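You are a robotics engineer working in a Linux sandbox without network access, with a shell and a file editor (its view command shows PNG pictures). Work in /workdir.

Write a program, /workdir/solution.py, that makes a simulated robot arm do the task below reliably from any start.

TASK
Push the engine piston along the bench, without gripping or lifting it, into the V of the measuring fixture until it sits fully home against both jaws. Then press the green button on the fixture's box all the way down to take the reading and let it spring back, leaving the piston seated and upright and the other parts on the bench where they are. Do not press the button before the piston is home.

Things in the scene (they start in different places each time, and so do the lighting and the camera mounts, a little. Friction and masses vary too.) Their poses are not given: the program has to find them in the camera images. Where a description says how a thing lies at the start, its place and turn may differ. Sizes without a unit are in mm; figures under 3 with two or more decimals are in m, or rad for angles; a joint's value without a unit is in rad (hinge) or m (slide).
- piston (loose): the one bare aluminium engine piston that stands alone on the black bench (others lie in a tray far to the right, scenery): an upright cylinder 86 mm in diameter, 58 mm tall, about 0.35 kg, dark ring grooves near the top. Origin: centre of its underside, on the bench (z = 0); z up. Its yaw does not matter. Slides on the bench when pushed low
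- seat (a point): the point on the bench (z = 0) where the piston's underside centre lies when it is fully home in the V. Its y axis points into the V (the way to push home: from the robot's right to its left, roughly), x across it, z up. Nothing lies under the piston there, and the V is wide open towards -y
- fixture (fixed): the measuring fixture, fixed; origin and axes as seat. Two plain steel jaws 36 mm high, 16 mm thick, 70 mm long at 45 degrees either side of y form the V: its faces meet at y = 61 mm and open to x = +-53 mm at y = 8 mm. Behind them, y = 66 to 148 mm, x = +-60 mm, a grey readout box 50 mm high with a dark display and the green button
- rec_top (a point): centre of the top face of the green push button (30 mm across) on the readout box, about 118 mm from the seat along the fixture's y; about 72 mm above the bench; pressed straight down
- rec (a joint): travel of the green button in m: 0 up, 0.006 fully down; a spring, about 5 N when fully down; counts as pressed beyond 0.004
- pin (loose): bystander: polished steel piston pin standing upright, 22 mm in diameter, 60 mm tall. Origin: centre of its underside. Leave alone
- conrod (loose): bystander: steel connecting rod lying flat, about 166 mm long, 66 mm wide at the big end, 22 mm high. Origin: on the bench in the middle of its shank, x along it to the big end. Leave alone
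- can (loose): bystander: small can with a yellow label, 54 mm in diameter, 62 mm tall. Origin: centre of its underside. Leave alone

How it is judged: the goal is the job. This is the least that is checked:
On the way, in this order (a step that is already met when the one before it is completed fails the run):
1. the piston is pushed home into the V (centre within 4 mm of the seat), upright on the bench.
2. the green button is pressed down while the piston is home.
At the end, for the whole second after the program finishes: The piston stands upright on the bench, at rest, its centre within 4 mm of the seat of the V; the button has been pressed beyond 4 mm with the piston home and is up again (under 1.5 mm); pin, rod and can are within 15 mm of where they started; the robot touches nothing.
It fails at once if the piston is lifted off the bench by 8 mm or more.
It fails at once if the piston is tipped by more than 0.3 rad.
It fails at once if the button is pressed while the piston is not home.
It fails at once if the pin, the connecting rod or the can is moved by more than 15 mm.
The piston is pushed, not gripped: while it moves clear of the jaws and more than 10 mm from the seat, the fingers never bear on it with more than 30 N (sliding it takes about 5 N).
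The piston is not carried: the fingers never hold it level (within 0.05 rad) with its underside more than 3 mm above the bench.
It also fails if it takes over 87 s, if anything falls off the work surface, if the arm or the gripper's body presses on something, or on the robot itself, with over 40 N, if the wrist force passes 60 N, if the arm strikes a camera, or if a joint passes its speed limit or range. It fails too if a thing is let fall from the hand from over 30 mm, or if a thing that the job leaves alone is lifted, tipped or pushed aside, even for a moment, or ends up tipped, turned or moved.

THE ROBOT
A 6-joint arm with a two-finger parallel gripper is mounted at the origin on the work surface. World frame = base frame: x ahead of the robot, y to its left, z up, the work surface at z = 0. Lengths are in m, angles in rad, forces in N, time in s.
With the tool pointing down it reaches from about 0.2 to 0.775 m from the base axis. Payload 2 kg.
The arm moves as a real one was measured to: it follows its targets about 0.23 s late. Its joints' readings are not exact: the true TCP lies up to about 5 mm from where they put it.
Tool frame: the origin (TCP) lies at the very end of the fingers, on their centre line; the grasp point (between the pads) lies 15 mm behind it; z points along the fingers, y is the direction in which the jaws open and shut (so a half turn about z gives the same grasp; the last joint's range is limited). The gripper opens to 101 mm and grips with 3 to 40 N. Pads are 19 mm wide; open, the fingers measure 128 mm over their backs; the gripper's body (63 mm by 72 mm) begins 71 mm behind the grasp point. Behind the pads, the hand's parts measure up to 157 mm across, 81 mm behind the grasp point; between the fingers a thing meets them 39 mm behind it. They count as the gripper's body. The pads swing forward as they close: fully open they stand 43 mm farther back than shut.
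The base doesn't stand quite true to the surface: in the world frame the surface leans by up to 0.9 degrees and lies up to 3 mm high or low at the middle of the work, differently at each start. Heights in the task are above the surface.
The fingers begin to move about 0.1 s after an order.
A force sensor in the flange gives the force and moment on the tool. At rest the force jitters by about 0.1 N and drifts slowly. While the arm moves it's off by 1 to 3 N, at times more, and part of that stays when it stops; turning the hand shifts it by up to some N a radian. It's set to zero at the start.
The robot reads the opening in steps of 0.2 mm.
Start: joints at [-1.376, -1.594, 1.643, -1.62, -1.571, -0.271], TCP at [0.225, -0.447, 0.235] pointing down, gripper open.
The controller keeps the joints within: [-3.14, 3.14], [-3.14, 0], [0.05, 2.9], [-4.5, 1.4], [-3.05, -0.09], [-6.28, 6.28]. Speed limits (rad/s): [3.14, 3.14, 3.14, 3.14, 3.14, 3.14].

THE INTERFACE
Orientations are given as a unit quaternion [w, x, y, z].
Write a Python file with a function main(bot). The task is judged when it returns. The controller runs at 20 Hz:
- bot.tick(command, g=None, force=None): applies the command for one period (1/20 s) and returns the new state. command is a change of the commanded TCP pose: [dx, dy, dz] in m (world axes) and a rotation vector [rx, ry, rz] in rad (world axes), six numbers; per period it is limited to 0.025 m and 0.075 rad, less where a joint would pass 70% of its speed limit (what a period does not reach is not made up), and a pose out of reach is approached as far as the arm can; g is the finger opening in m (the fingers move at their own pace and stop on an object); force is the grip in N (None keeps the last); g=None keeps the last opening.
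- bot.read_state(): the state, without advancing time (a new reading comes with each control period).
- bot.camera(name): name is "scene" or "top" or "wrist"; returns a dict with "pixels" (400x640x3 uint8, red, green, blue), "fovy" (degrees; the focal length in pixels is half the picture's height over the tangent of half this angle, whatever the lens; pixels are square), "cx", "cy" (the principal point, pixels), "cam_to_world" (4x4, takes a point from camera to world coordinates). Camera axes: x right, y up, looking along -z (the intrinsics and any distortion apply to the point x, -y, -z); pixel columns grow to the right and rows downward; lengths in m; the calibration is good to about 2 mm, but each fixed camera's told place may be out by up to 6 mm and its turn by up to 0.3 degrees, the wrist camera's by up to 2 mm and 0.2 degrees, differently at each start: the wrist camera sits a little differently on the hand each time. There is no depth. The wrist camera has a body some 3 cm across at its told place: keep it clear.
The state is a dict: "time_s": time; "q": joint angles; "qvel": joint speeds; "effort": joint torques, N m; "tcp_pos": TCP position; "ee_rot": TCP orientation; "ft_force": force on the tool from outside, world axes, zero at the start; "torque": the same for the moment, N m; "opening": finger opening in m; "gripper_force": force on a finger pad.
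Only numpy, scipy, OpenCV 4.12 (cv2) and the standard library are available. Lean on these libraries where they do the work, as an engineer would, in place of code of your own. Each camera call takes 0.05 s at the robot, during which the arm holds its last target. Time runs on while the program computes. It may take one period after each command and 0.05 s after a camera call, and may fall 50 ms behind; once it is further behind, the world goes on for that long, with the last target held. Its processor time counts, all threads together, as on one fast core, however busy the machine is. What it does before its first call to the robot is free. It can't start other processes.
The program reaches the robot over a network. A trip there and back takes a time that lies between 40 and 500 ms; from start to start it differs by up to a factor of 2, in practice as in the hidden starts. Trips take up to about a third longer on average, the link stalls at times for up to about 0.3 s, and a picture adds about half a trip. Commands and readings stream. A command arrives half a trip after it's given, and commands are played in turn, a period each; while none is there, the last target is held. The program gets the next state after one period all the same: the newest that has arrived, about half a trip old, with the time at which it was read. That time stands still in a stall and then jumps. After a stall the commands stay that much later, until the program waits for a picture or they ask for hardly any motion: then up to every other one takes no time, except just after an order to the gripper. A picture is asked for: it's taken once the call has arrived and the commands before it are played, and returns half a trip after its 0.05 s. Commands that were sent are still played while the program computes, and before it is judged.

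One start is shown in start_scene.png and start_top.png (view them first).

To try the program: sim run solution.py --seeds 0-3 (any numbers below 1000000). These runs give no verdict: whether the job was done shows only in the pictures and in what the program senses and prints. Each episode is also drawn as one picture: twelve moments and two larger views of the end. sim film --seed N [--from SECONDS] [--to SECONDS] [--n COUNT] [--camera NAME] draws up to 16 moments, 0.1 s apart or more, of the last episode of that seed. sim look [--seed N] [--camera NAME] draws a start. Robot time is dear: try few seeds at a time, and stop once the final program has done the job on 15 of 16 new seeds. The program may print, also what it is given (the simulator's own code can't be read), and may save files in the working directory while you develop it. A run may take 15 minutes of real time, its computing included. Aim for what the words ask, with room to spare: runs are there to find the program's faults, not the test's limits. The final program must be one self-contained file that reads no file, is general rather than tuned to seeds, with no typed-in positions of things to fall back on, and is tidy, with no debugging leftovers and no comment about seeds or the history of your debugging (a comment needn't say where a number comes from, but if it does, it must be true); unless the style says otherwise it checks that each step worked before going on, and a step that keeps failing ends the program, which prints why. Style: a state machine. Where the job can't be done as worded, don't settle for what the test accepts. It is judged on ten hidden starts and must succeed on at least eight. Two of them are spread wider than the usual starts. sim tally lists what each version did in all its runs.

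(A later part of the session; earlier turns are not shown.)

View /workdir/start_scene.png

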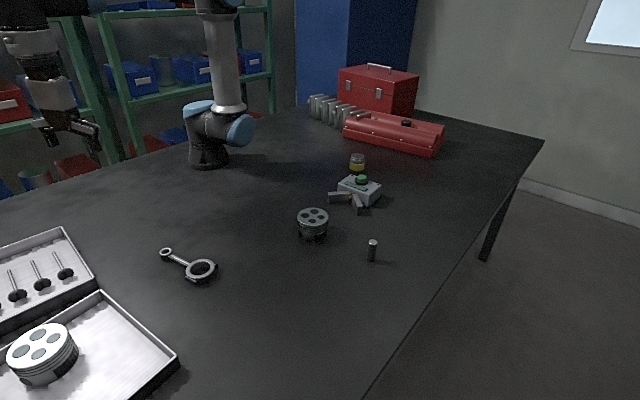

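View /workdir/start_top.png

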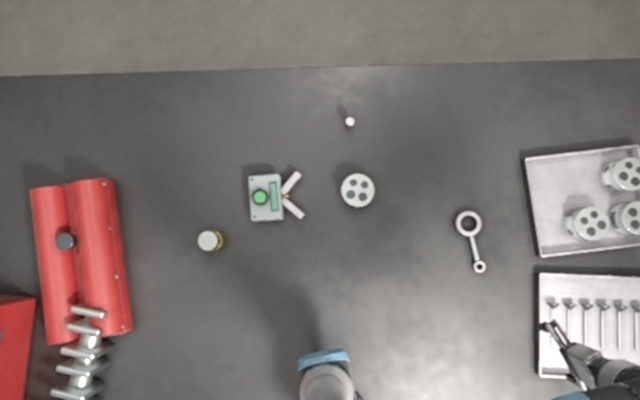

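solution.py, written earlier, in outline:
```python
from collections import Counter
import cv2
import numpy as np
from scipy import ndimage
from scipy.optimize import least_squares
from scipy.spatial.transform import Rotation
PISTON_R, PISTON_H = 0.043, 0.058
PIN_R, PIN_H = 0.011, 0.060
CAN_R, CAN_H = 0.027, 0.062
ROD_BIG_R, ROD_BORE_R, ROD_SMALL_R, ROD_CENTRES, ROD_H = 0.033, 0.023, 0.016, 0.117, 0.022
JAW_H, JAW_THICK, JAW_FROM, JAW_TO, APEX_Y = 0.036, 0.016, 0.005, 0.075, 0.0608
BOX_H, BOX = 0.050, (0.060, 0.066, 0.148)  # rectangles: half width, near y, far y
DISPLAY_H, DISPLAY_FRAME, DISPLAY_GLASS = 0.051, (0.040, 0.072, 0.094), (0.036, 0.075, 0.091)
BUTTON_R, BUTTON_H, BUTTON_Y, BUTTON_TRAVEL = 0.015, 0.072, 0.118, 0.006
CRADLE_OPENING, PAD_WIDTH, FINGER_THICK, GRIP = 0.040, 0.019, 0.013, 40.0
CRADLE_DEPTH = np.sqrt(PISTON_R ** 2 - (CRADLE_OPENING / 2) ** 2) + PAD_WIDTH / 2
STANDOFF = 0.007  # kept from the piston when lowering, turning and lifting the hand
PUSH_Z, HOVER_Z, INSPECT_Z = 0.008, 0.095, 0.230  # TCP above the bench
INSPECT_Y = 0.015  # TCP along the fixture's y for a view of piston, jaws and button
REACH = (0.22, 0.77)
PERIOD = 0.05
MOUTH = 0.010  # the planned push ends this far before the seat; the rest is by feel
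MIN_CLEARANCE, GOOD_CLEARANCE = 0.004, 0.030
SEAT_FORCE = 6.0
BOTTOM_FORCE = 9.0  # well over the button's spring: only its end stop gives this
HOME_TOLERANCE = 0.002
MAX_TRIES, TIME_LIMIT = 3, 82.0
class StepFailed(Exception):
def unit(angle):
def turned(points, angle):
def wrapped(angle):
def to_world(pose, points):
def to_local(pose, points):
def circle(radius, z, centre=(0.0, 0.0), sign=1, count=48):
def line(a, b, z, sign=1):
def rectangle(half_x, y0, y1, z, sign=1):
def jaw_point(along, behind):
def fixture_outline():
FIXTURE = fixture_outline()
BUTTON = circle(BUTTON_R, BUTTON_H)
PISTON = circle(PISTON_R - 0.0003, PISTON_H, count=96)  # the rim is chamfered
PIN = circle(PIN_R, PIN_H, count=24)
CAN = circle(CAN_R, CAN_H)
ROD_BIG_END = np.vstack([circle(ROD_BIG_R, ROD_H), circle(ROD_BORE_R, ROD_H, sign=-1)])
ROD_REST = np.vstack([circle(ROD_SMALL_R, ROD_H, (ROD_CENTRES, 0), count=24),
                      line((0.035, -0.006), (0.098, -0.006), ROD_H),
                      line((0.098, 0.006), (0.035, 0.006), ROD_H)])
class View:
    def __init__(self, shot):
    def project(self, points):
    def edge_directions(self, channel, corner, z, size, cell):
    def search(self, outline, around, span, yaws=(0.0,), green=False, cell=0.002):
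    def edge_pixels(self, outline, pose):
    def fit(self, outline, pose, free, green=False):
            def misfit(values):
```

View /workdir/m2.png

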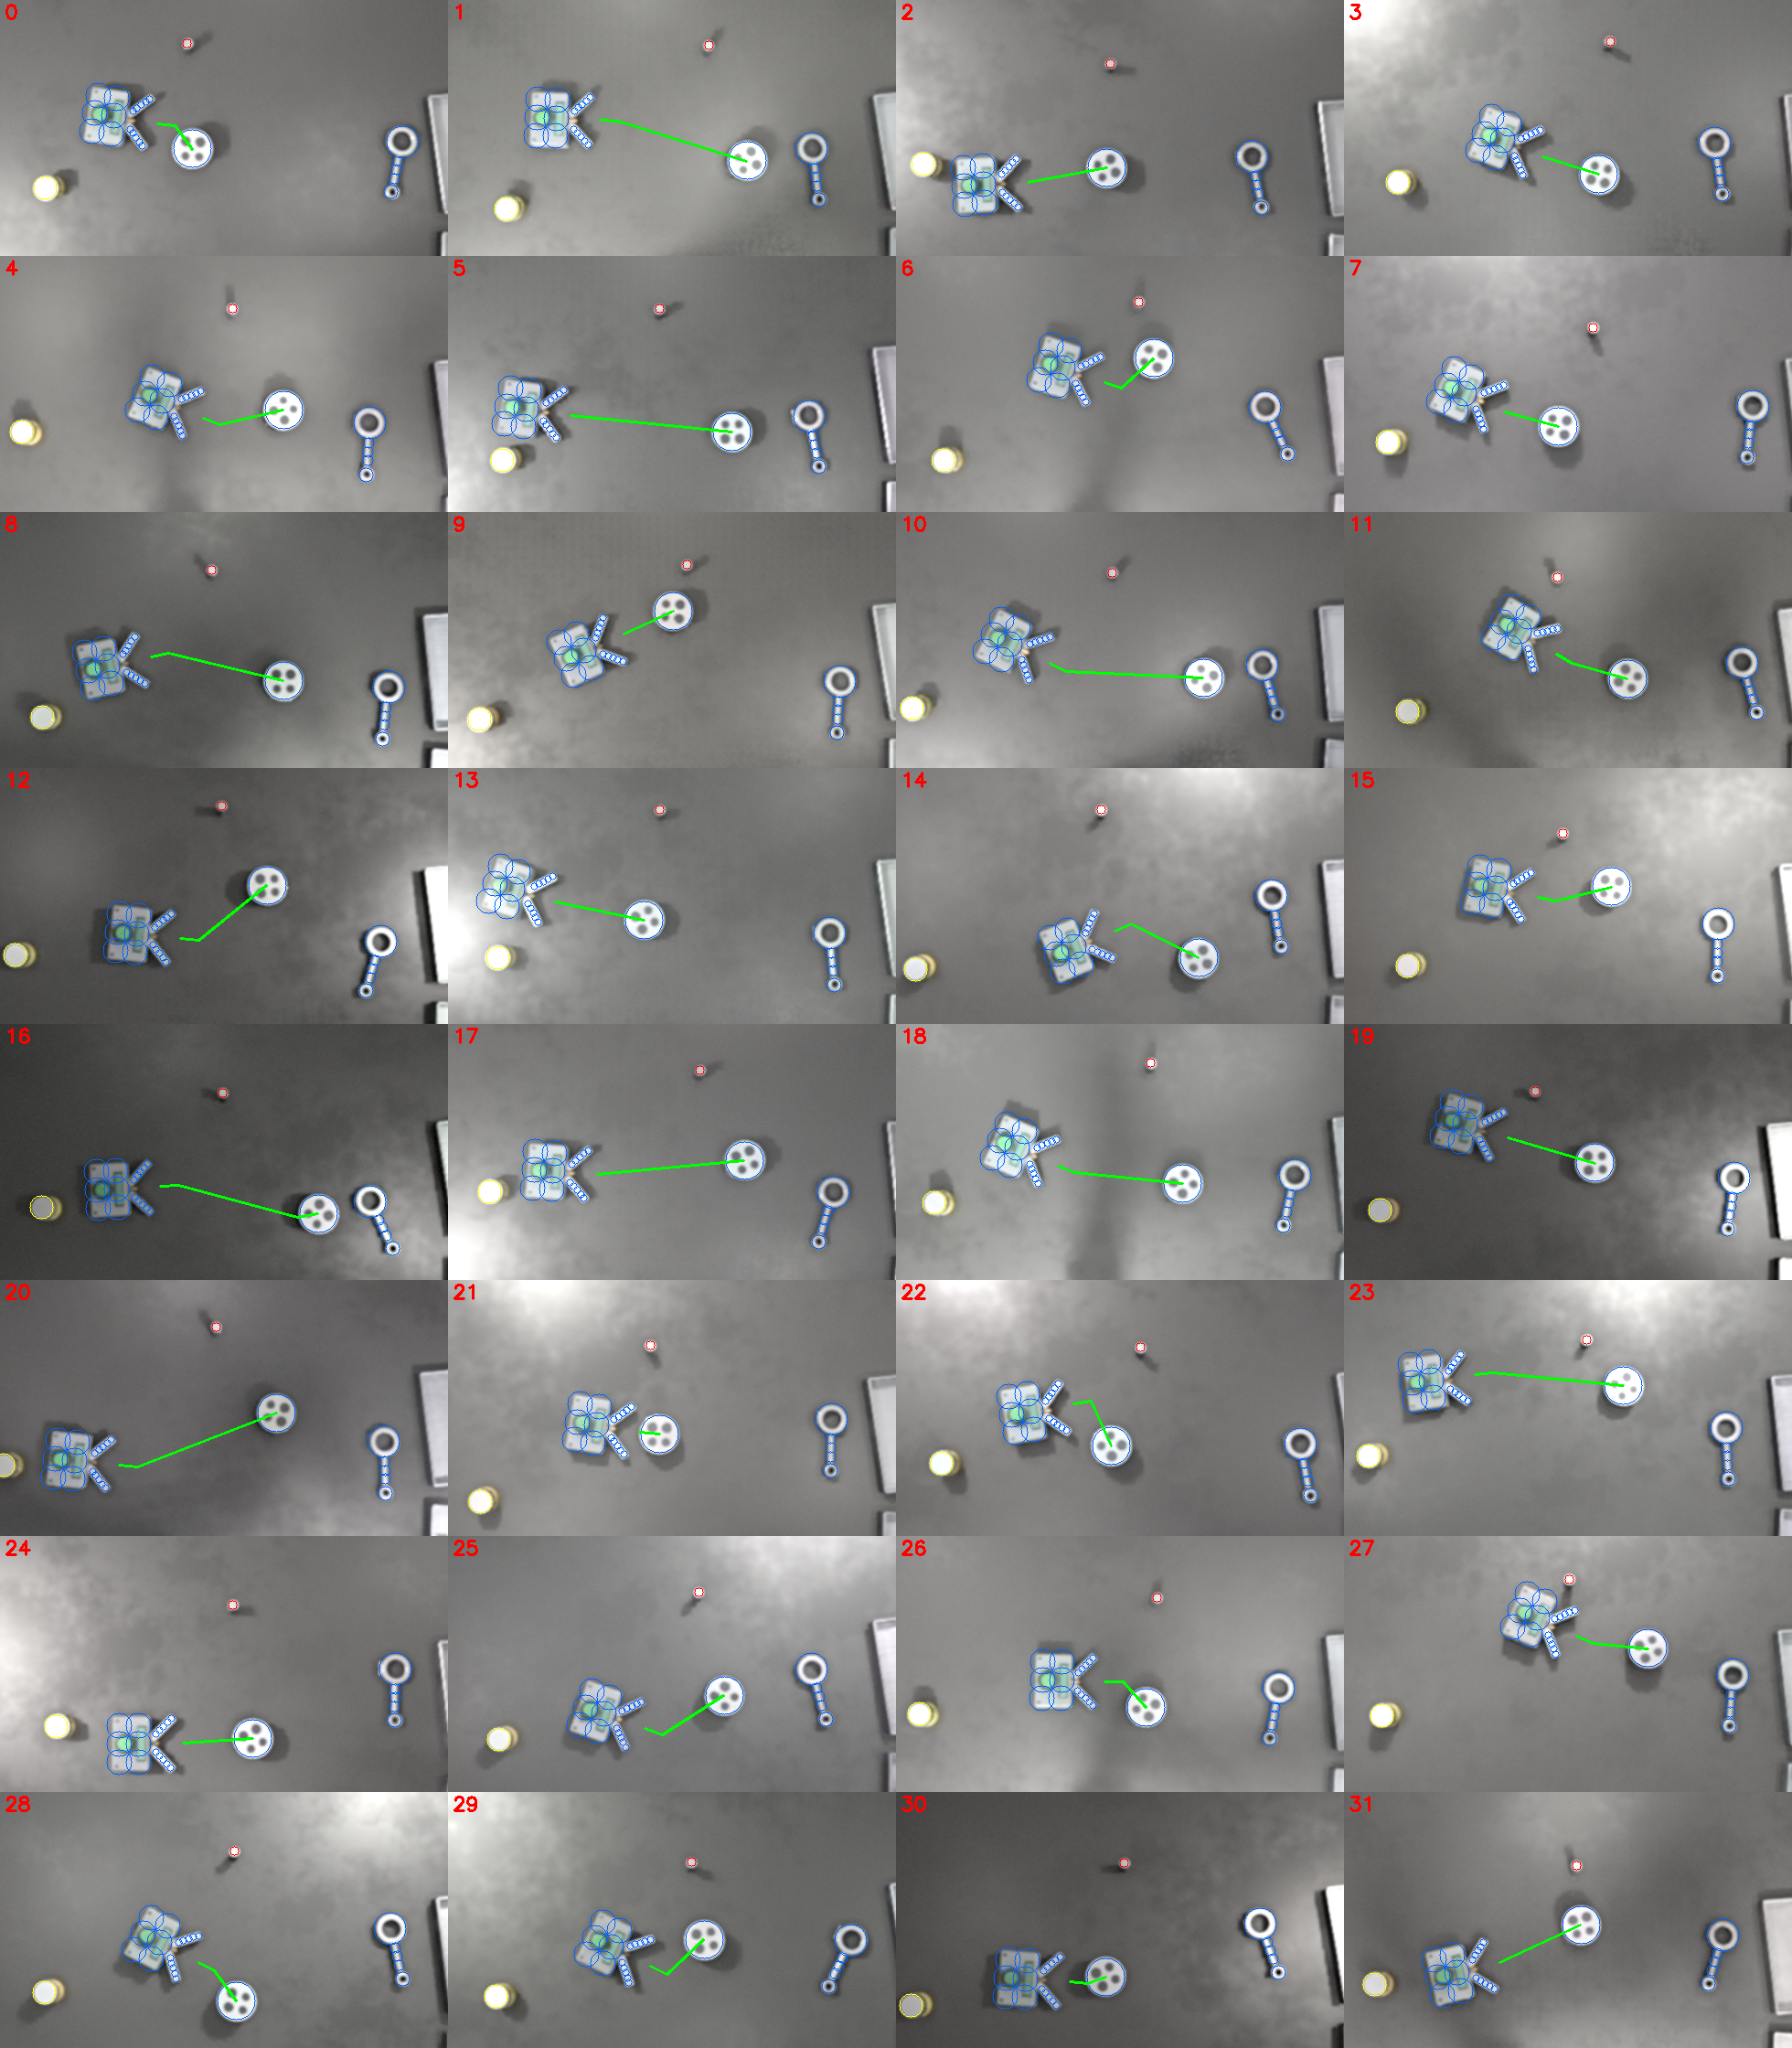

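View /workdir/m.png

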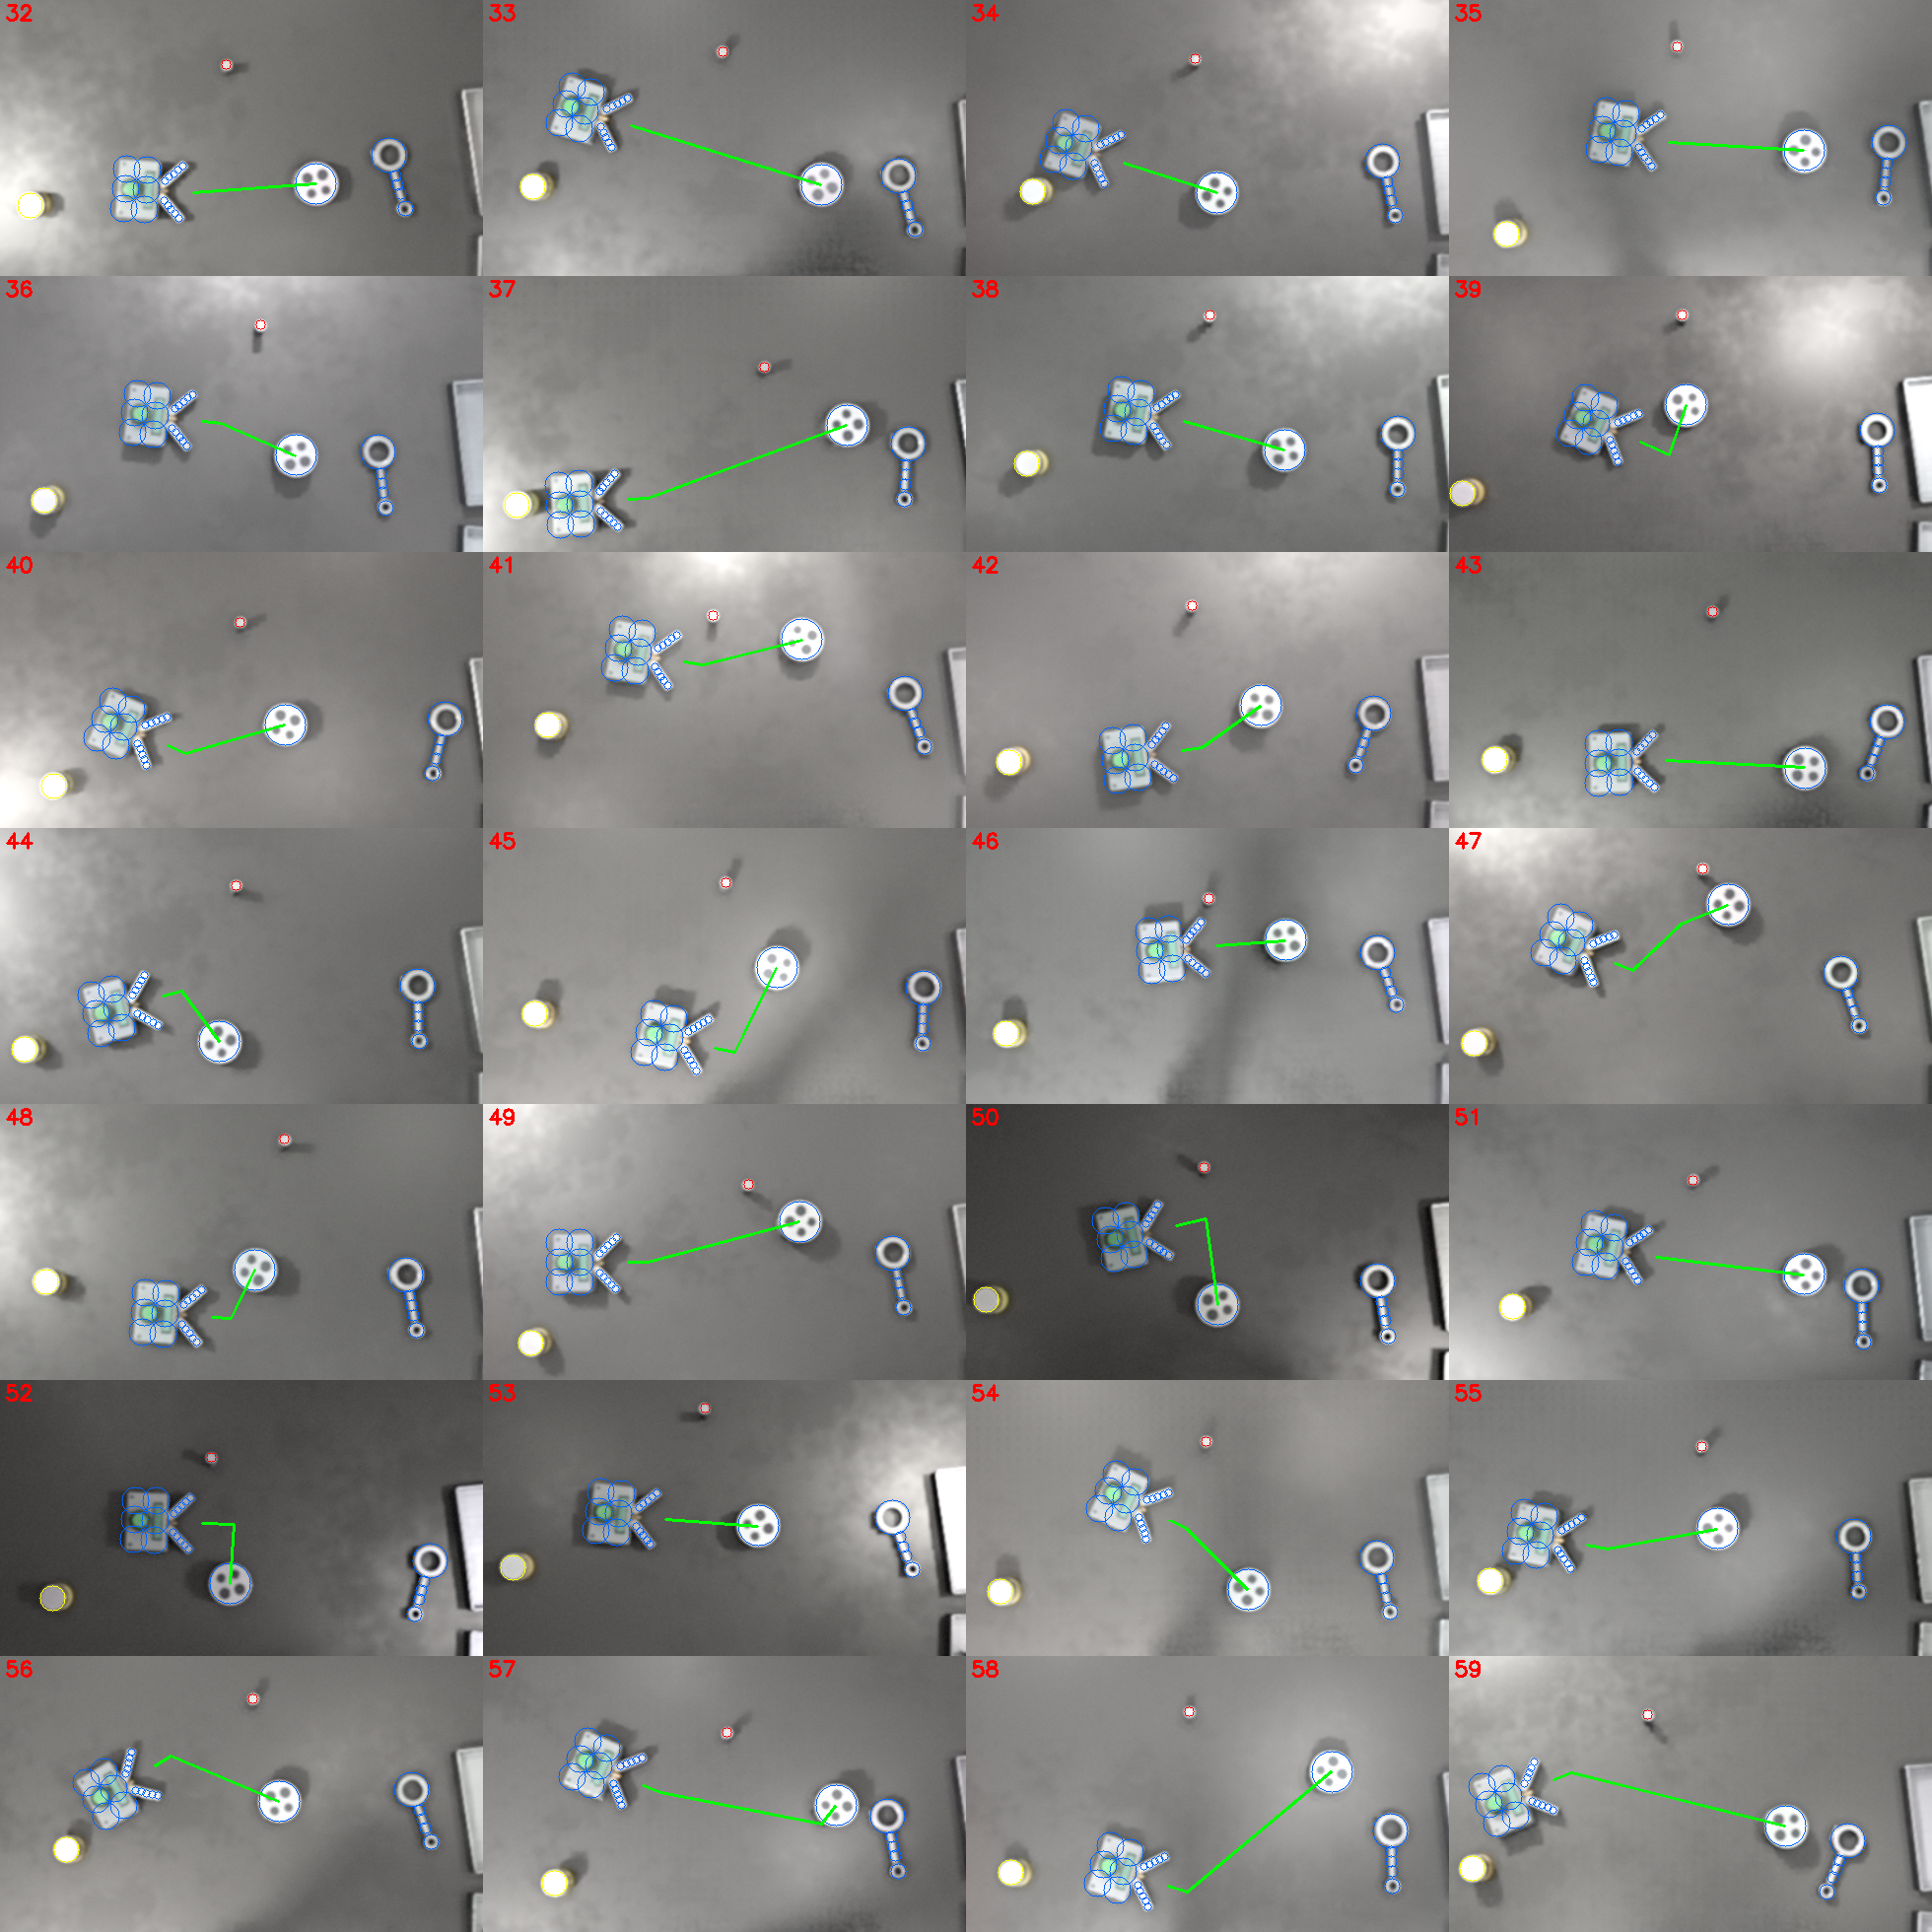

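```bash
cd /workdir; cat > dev/wrap.py <<'E'

_main=main
def main(bot):
    import pickle,time,functools
    np.set_printoptions(precision=1,suppress=True,linewidth=200)
    log=[];shots=[]
    class B:
        def tick(s,c,**k):
            r=bot.tick(c,**k);log.append((job.arm.target.copy(),r));return r
        def read_state(s):return bot.read_state()
        def camera(s,n):
            c=bot.camera(n);shots.append((n,c));return c
    def deco(n):
        f=getattr(Job,n)
        @functools.wraps(f)
        def g(self):
            try: return f(self)
            finally:
                if self.fixture is not None: print(f"  {self.arm.state['time_s']:.1f} {n} fix",self.fixture*1e3,"pis",to_local(self.fixture,self.piston[:2])*1e3,f"z {self.piston[2]*1e3:.1f} cradle",self.cradle*1e3,len(self.route))
        setattr(Job,n,g)
    for n in 'survey find_fixture find_piston place_hand push seat check_home press check_result'.split():deco(n)
    cr=Arm.creep
    def creep(self,d,*a,**k):
        t=self.state['time_s'];r=cr(self,d,*a,**k);print('    creep',f"{self.state['time_s']-t:.1f}s load",r if d[2] else turned(r[:2],-job.fixture[3]),'pos',to_local(job.fixture,self.pose()[:2])*1e3,round((self.pose()[2]-job.fixture[2])*1e3,1));return r
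    Arm.creep=creep
    ft=View.fit
    def fit(self,o,p,fr,green=False):
        r=ft(self,o,p,fr,green);print('    fit',len(o),fr,f'{r[1]:.2f}',r[0]*1e3);return r
    View.fit=fit
    job=Job(B())
    #HOOK
    try: job.run()
    finally: pickle.dump((log,shots),open(f'/workdir/dev/r_{int(job.fixture[0]*1e3)}_{int(job.fixture[1]*1e3)}.pkl','wb'))
E
cat solution.py dev/wrap.py > dev/t.py; sim run dev/t.py --seeds 0
```

```text
seed 0: ran (40.11 s, 0.94 s of it while the program computed)
  peaks (forces smoothed over 0.04 s; joint_speed as a share of its limit): {'wrist_N': 19.99, 'joint_speed': 0.25}
  printed:
        fit 262 [0, 1, 3] 0.82 [ 611.5  106.5    0.  -153.8]
      0.2 survey fix [ 611.5  106.5    0.  -153.8] pis [-46.1 -94.2] z 0.0 cradle [47.6  0. ] 0
        fit 262 [0, 1, 2, 3] 0.97 [ 606.2  103.9    6.2 -144.9]
      5.6 find_fixture fix [ 606.2  103.9    6.2 -144.9] pis [-47.  -93.8] z 6.2 cradle [47.6  0. ] 0
        fit 96 [0, 1, 2] 0.97 [548.2  18.4   6.1   0. ]
      8.0 find_piston fix [ 606.2  103.9    6.2 -144.9] pis [-45.1 -93. ] z 6.1 cradle [47.6  0. ] 0
      10.9 place_hand fix [ 606.2  103.9    6.2 -144.9] pis [-45.1 -93. ] z 6.1 cradle [47.6  0. ] 2
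        fit 96 [0, 1, 2] 0.89 [598.8  53.6   7.4   0. ]
      13.5 push fix [ 606.2  103.9    6.2 -144.9] pis [ -0.  -50.8] z 7.4 cradle [47.  -0.5] 1
      16.1 place_hand fix [ 606.2  103.9    6.2 -144.9] pis [ -0.  -50.8] z 7.4 cradle [47.  -0.5] 1
        fit 96 [0, 1, 2] 0.89 [604.9  94.2   8.3   0. ]
      18.2 push fix [ 606.2  103.9    6.2 -144.9] pis [ 0.1 -9.8] z 8.3 cradle [47.4 -0.5] 0
        creep 4.2s load [  4.1 -14. ] pos [  0.2 -46.5] 8.6
      23.0 seat fix [ 606.2  103.9    6.2 -144.9] pis [0.9 0.9] z 8.3 cradle [47.4 -0.5] 0
        fit 262 [0, 1, 2, 3] 0.97 [ 606.2  104.     6.2 -145.4]
        fit 96 [0, 1] 0.96 [605.8 103.    6.2   0. ]
        fit 48 [0, 1] 1.00 [623.3 220.8   6.2   0. ]
    The piston is home, 1.0 mm from the seat.
      26.8 check_home fix [ 606.2  104.     6.2 -145.4] pis [-0.2 -1. ] z 6.2 cradle [47.4 -0.5] 0
        creep 5.3s load [-7.8 -2.5 19.2] pos [  0.3 118.2] 68.0
    The button is at its stop, pressed with 19 N.
      36.1 press fix [ 606.2  104.     6.2 -145.4] pis [-0.2 -1. ] z 6.2 cradle [47.4 -0.5] 0
        fit 262 [0, 1, 2, 3] 0.94 [ 606.2  103.9    6.2 -145.8]
        fit 48 [2] 1.00 [623.3 220.7   4.1   0. ]
        fit 96 [0, 1] 0.99 [605.8 103.    6.2   0. ]
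      38.6 check_result fix [ 606.2  103.9    6.2 -145.8] pis [-0.2 -1. ] z 6.2 cradle [47.4 -0.5] 0
    Done: the piston is home and the reading is taken.
seed 0 drawn, picture: /workdir/pics/film_4_0.png
1 run
```

View /workdir/pics/film_4_0.png

```bash
cd /workdir; cat > dev/a4.py <<'E'
import sys;sys.path.insert(0,'.')
from solution import *
import pickle
np.set_printoptions(precision=2,suppress=True,linewidth=200)
l,shots=pickle.load(open(sys.argv[1],'rb'))
for i,(P,s) in enumerate(l):
    t=s['time_s']
    if (18.6<t<23.3 or 29.5<t<36.1) and i%2==0: print(f"{t:.2f}",P[:3]*1e3,(s['tcp_pos']-P[:3])*1e3,s['ft_force'],s['torque'])
im=[c['pixels'][...,::-1] for n,c in shots[1:]]
cv2.imwrite('m2.png',np.vstack([np.hstack(im[i:i+3]) for i in (0,3)]))
E
python3 dev/a4.py dev/r_606_103.pkl
```

View /workdir/m2.png

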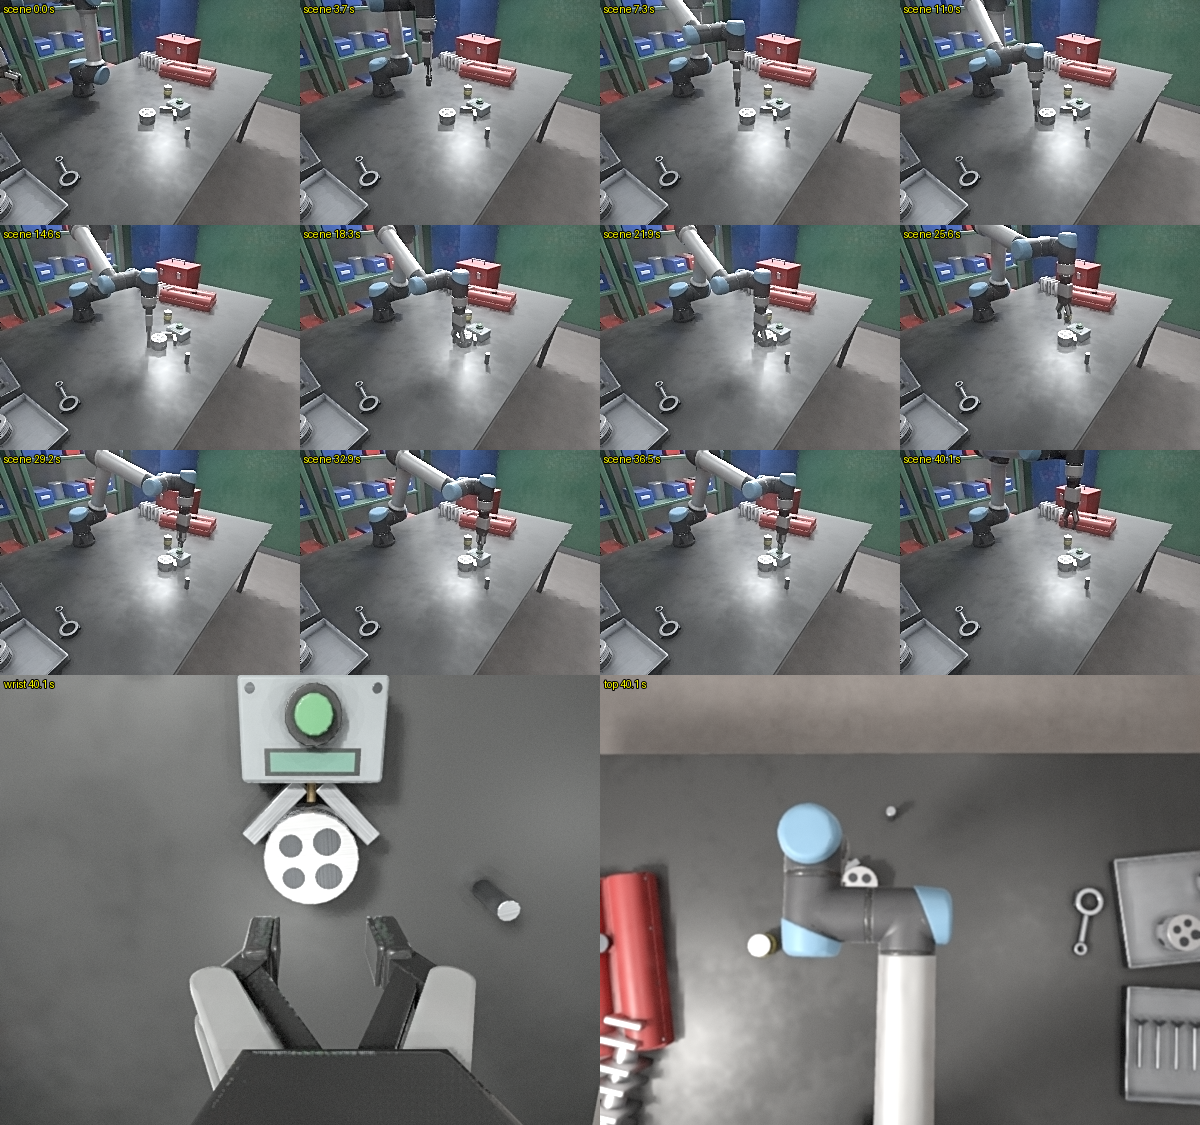

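```text
18.64 [597.4   47.56  14.48] [ 0.08 -0.11  0.1 ] [-4.86 -8.64  0.71] [-0.45  0.17  0.09]
18.74 [597.4   47.56  14.48] [ 0.07 -0.13  0.09] [-4.67 -8.58  0.55] [-0.46  0.17  0.1 ]
18.84 [597.4   47.56  14.48] [ 0.07 -0.12  0.07] [-4.78 -8.55  0.3 ] [-0.47  0.18  0.08]
18.93 [597.46  47.96  14.48] [-0.01 -0.5   0.08] [-4.63 -8.57  0.4 ] [-0.46  0.17  0.1 ]
19.04 [597.52  48.35  14.48] [-0.06 -0.9   0.07] [-4.68 -8.61  0.36] [-0.47  0.19  0.08]
19.14 [597.58  48.75  14.48] [-0.1  -1.21  0.09] [-4.79 -8.55  0.42] [-0.44  0.18  0.1 ]
19.24 [597.63  49.15  14.48] [-0.1  -1.38  0.1 ] [-4.9  -8.11  0.58] [-0.44  0.18  0.09]
19.32 [597.69  49.54  14.48] [-0.13 -1.55  0.09] [-4.81 -8.39  0.24] [-0.44  0.18  0.09]
19.45 [597.75  49.94  14.48] [-0.13 -1.47  0.09] [-4.93 -8.48  0.37] [-0.45  0.17  0.08]
19.52 [597.81  50.33  14.48] [-0.16 -1.58  0.06] [-4.46 -8.66  0.32] [-0.44  0.18  0.09]
19.65 [597.87  50.73  14.48] [-0.14 -1.52  0.07] [-4.41 -8.06  0.82] [-0.42  0.17  0.09]
19.73 [597.92  51.13  14.48] [-0.16 -1.54  0.09] [-4.4  -8.21  1.07] [-0.44  0.17  0.09]
19.84 [597.98  51.52  14.48] [-0.14 -1.52  0.07] [-4.5  -8.27  0.59] [-0.43  0.18  0.09]
19.94 [598.04  51.92  14.48] [-0.16 -1.53  0.06] [-4.61 -8.34  0.81] [-0.44  0.19  0.08]
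20.05 [598.1   52.31  14.48] [-0.13 -1.48  0.08] [-4.72 -8.28  0.69] [-0.43  0.19  0.09]
20.14 [598.15  52.71  14.48] [-0.14 -1.52  0.07] [-4.65 -8.28  0.9 ] [-0.42  0.18  0.09]
20.23 [598.21  53.1   14.48] [-0.16 -1.57  0.08] [-4.59 -8.43  0.56] [-0.44  0.19  0.09]
20.35 [598.27  53.5   14.48] [-0.13 -1.51  0.09] [-4.64 -8.64  0.61] [-0.46  0.18  0.09]
20.44 [598.33  53.9   14.48] [-0.14 -1.54  0.11] [-4.18 -8.66  0.58] [-0.46  0.16  0.1 ]
20.55 [598.39  54.29  14.48] [-0.14 -1.53  0.09] [-4.1  -8.96  0.35] [-0.46  0.16  0.09]
20.64 [598.44  54.69  14.48] [-0.15 -1.57  0.06] [-3.85 -9.07  0.25] [-0.46  0.15  0.09]
20.74 [598.5   55.08  14.48] [-0.14 -1.56  0.09] [-4.23 -8.68  0.34] [-0.45  0.15  0.08]
20.84 [598.56  55.48  14.48] [-0.14 -1.54  0.09] [-4.2  -8.93  0.72] [-0.44  0.16  0.08]
20.95 [598.62  55.87  14.48] [-0.16 -1.5   0.06] [-4.52 -8.53  0.44] [-0.45  0.17  0.09]
21.03 [598.67  56.27  14.48] [-0.16 -1.6   0.07] [-4.48 -8.54  0.47] [-0.45  0.17  0.1 ]
21.13 [598.73  56.67  14.48] [-0.13 -1.57  0.09] [-4.56 -8.69  0.44] [-0.45  0.18  0.09]
21.24 [598.79  57.06  14.48] [-0.16 -1.55  0.07] [-4.64 -8.74  0.93] [-0.44  0.18  0.09]
21.32 [598.85  57.46  14.48] [-0.16 -1.63  0.08] [-4.76 -8.47  0.68] [-0.44  0.2   0.08]
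21.43 [598.91  57.85  14.48] [-0.15 -1.61  0.09] [-4.73 -8.89  1.03] [-0.61  0.2   0.09]
21.54 [598.96  58.25  14.48] [-0.09 -1.77  0.09] [ -4.14 -10.05   0.53] [-0.99 -0.01  0.06]
21.64 [599.02  58.65  14.48] [-0.05 -1.9   0.13] [ -3.29 -11.12  -0.5 ] [-1.36 -0.22  0.03]
21.75 [599.08  59.04  14.48] [ 0.07 -2.1   0.18] [ -2.54 -12.05  -0.7 ] [-1.8  -0.43  0.02]
21.85 [599.14  59.44  14.48] [ 0.16 -2.28  0.2 ] [ -1.64 -13.67  -0.42] [-2.15 -0.61 -0.  ]
21.95 [599.19  59.83  14.48] [ 0.25 -2.49  0.25] [ -1.42 -14.89  -0.64] [-2.48 -0.81 -0.03]
22.05 [599.25  60.23  14.48] [ 0.33 -2.64  0.29] [ -0.98 -16.02  -0.48] [-2.87 -1.   -0.06]
22.14 [599.25  60.23  14.48] [ 0.41 -2.53  0.34] [ -1.08 -18.03  -0.42] [-3.48 -0.87 -0.06]
22.15 [599.25  60.23  14.48] [ 0.4  -2.5   0.31] [ -1.48 -18.12  -0.61] [-3.54 -0.86 -0.07]
22.15 [599.25  60.23  14.48] [ 0.4  -2.5   0.31] [ -1.48 -18.12  -0.61] [-3.54 -0.86 -0.07]
22.42 [599.25  60.23  14.48] [ 0.44 -2.38  0.32] [ -2.57 -22.36   0.19] [-4.81 -0.49 -0.05]
22.54 [599.25  60.23  14.48] [ 0.47 -2.35  0.34] [ -2.56 -23.03   0.15] [-4.96 -0.42 -0.07]
22.65 [599.25  60.23  14.48] [ 0.47 -2.33  0.34] [ -2.77 -23.12   0.29] [-5.01 -0.41 -0.05]
22.74 [599.25  60.23  14.48] [ 0.47 -2.33  0.33] [ -2.74 -23.15   0.32] [-5.02 -0.4  -0.05]
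22.83 [599.25  60.23  14.48] [ 0.51 -2.32  0.35] [ -2.67 -22.95   0.45] [-5.03 -0.4  -0.05]
22.95 [599.25  60.23  14.48] [ 0.48 -2.35  0.33] [ -2.75 -23.02   0.22] [-5.04 -0.39 -0.06]
23.04 [599.25  60.23  14.48] [ 0.49 -2.34  0.35] [ -2.57 -22.95   0.25] [-5.04 -0.4  -0.05]
23.14 [599.18  59.72  14.48] [ 0.54 -1.81  0.33] [ -2.75 -22.93   0.08] [-5.05 -0.4  -0.06]
23.22 [598.99  58.43  14.48] [ 0.73 -0.55  0.34] [ -2.81 -22.95   0.14] [-5.04 -0.39 -0.05]
29.57 [623.29 220.75  83.22] [-0.03 -0.03  2.18] [-5.11 -7.57  0.22] [-0.24  0.16  0.08]
29.64 [623.29 220.75  83.22] [-0.04 -0.02  1.19] [-4.54 -7.59 -0.72] [-0.25  0.15  0.08]
29.74 [623.29 220.75  83.22] [-0.    0.    0.57] [-4.03 -7.34 -0.25] [-0.25  0.14  0.07]
29.86 [623.29 220.75  83.22] [ 0.02 -0.04  0.23] [-4.25 -7.19 -0.02] [-0.23  0.16  0.08]
29.96 [623.29 220.75  83.22] [-0.02 -0.01  0.07] [-4.49 -7.17 -0.06] [-0.23  0.16  0.09]
30.04 [623.29 220.75  83.02] [ 0.01 -0.01  0.25] [-4.62 -7.45  0.04] [-0.24  0.16  0.09]
30.15 [623.29 220.75  82.62] [ 0.01 -0.01  0.63] [-4.59 -7.49  0.11] [-0.25  0.14  0.08]
30.15 [623.29 220.75  82.22] [ 0.01 -0.01  1.03] [-4.59 -7.49  0.11] [-0.25  0.14  0.08]
30.35 [623.29 220.75  82.03] [ 0.02 -0.01  1.06] [-4.18 -7.3  -0.26] [-0.24  0.14  0.08]
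30.47 [623.29 220.75  81.89] [ 0.03 -0.04  1.  ] [-3.99 -7.37 -0.07] [-0.25  0.13  0.08]
30.56 [623.29 220.75  81.69] [-0.01 -0.01  0.98] [-4.36 -7.68  0.11] [-0.26  0.14  0.09]
30.67 [623.29 220.75  81.45] [ 0.02 -0.02  0.99] [-4.18 -7.54  0.28] [-0.24  0.14  0.09]
30.76 [623.29 220.75  81.22] [ 0.02 -0.    0.97] [-4.36 -7.4   0.57] [-0.25  0.13  0.08]
30.86 [623.29 220.75  80.94] [ 0. -0.  1.] [-4.22 -7.48  0.59] [-0.24  0.14  0.09]
30.95 [623.29 220.75  80.7 ] [ 0.   -0.02  1.02] [-4.53 -7.64  0.91] [-0.25  0.16  0.08]
31.07 [623.29 220.75  80.45] [ 0.02 -0.    0.97] [-4.28 -7.83  0.6 ] [-0.26  0.15  0.09]
31.16 [623.29 220.75  80.17] [ 0.01 -0.01  1.  ] [-4.26 -7.53  0.62] [-0.25  0.15  0.09]
31.26 [623.29 220.75  79.92] [ 0.01 -0.02  0.99] [-4.1 -7.7  0.3] [-0.25  0.14  0.08]
31.36 [623.29 220.75  79.68] [0.01 0.   1.  ] [-4.42 -7.9   1.82] [-0.28  0.28  0.09]
31.46 [623.29 220.75  79.4 ] [ 0.03 -0.01  1.1 ] [-4.81 -7.84  1.86] [-0.29  0.33  0.09]
31.56 [623.29 220.75  79.17] [ 0.03 -0.02  1.09] [-4.89 -7.91  2.06] [-0.3   0.34  0.09]
31.66 [623.29 220.75  78.93] [0.04 0.01 1.11] [-4.98 -7.89  2.03] [-0.29  0.36  0.09]
31.77 [623.29 220.75  78.69] [0.03 0.01 1.09] [-4.93 -7.71  2.2 ] [-0.27  0.38  0.09]
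31.82 [623.29 220.75  78.42] [0.05 0.01 1.25] [-4.87 -7.94  2.62] [-0.29  0.39  0.09]
31.82 [623.29 220.75  78.29] [0.05 0.01 1.38] [-4.87 -7.94  2.62] [-0.29  0.39  0.09]
32.04 [623.29 220.75  78.29] [ 0.04 -0.01  0.8 ] [-4.76 -7.68  2.62] [-0.29  0.41  0.08]
32.17 [623.29 220.75  77.89] [0.04 0.03 1.03] [-5.05 -7.9   3.  ] [-0.28  0.43  0.09]
32.26 [623.29 220.75  77.51] [0.06 0.   1.25] [-5.12 -7.89  2.93] [-0.28  0.45  0.09]
32.35 [623.29 220.75  77.36] [ 0.08 -0.02  1.25] [-5.55 -7.68  2.98] [-0.28  0.47  0.08]
32.45 [623.29 220.75  77.21] [0.04 0.01 1.19] [-5.21 -7.82  2.78] [-0.28  0.49  0.1 ]
32.55 [623.29 220.75  77.01] [0.08 0.01 1.11] [-5.36 -8.08  3.02] [-0.28  0.5   0.1 ]
32.66 [623.29 220.75  76.71] [0.06 0.02 1.1 ] [-5.27 -8.44  3.32] [-0.31  0.52  0.09]
32.74 [623.29 220.75  76.38] [0.08 0.02 1.3 ] [-5.48 -7.85  3.69] [-0.29  0.53  0.09]
32.83 [623.29 220.75  76.22] [0.05 0.03 1.22] [-6.   -8.17  3.92] [-0.29  0.56  0.1 ]
32.95 [623.29 220.75  75.97] [0.07 0.03 1.21] [-6.04 -8.23  3.99] [-0.3   0.6   0.09]
33.06 [623.29 220.75  75.71] [0.08 0.01 1.17] [-6.42 -8.09  4.4 ] [-0.29  0.61  0.1 ]
33.17 [623.29 220.75  75.37] [0.06 0.04 1.28] [-5.95 -7.94  4.56] [-0.29  0.62  0.11]
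33.23 [623.29 220.75  75.14] [0.09 0.03 1.36] [-6.02 -8.09  4.82] [-0.29  0.64  0.09]
33.36 [623.29 220.75  74.98] [0.09 0.04 1.23] [-5.75 -7.96  4.76] [-0.29  0.63  0.1 ]
33.45 [623.29 220.75  74.68] [0.08 0.03 1.26] [-6.05 -7.66  4.89] [-0.28  0.65  0.09]
33.56 [623.29 220.75  74.41] [0.1  0.04 1.3 ] [-6.01 -7.92  4.78] [-0.27  0.68  0.09]
33.66 [623.29 220.75  74.19] [0.09 0.07 1.31] [-6.25 -7.88  4.6 ] [-0.29  0.7   0.09]
33.74 [623.29 220.75  73.98] [0.08 0.06 1.3 ] [-6.33 -7.82  4.46] [-0.28  0.71  0.09]
33.85 [623.29 220.75  73.77] [0.1  0.04 1.24] [-6.28 -7.98  5.17] [-0.28  0.74  0.09]
33.96 [623.29 220.75  73.46] [0.07 0.04 1.28] [-6.37 -8.15  5.39] [-0.29  0.75  0.1 ]
34.05 [623.29 220.75  73.17] [0.14 0.03 1.39] [-6.66 -8.07  6.34] [-0.29  0.85  0.09]
34.15 [623.29 220.75  72.93] [0.16 0.07 1.59] [-7.46 -8.27  8.63] [-0.38  1.22  0.09]
34.26 [623.29 220.75  72.73] [0.18 0.04 1.72] [-9.06 -8.71 11.52] [-0.46  1.65  0.11]
34.36 [623.29 220.75  72.73] [0.17 0.06 1.58] [-9.67 -8.84 13.69] [-0.54  1.98  0.1 ]
34.46 [623.29 220.75  72.73] [0.21 0.07 1.57] [-10.96  -9.3   16.14] [-0.63  2.39  0.1 ]
34.54 [623.29 220.75  72.73] [0.24 0.08 1.54] [-11.67  -9.18  17.75] [-0.68  2.6   0.1 ]
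34.66 [623.29 220.75  72.73] [0.26 0.07 1.51] [-12.16  -9.49  18.56] [-0.7   2.75  0.1 ]
34.76 [623.29 220.75  72.73] [0.25 0.1  1.49] [-12.08  -9.45  18.82] [-0.71  2.81  0.1 ]
34.84 [623.29 220.75  72.73] [0.23 0.08 1.47] [-12.27  -9.52  18.8 ] [-0.73  2.83  0.11]
34.96 [623.29 220.75  72.73] [0.26 0.08 1.48] [-12.17  -9.73  18.99] [-0.71  2.84  0.1 ]
35.05 [623.29 220.75  72.73] [0.27 0.09 1.51] [-12.29  -9.56  18.95] [-0.73  2.85  0.12]
35.16 [623.29 220.75  72.73] [0.24 0.1  1.51] [-12.18  -9.7   19.03] [-0.73  2.84  0.12]
35.26 [623.29 220.75  72.73] [0.28 0.09 1.52] [-12.3   -9.66  19.04] [-0.72  2.86  0.1 ]
35.36 [623.29 220.75  72.85] [0.26 0.04 1.36] [-12.33  -9.57  19.04] [-0.72  2.85  0.09]
35.45 [623.29 220.75  73.7 ] [0.25 0.05 0.51] [-12.39  -9.46  19.11] [-0.73  2.85  0.1 ]
35.55 [623.29 220.75  75.16] [ 0.28  0.09 -0.92] [-12.37  -9.49  18.97] [-0.72  2.83  0.11]
35.66 [623.29 220.75  77.  ] [ 0.23  0.09 -2.7 ] [-11.12  -9.27  16.29] [-0.66  2.47  0.12]
35.76 [623.29 220.75  78.95] [ 0.14  0.04 -4.48] [-8.49 -8.74  9.45] [-0.49  1.57  0.11]
35.87 [623.29 220.75  80.78] [ 0.08  0.02 -5.7 ] [-6.77 -8.03  4.96] [-0.31  0.8   0.1 ]
35.95 [623.29 220.75  82.25] [ 0.08  0.01 -6.01] [-6.28 -7.83  4.49] [-0.31  0.73  0.1 ]
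36.06 [623.29 220.75  83.1 ] [ 0.05  0.01 -5.15] [-5.53 -7.9   3.3 ] [-0.33  0.6   0.09]
```

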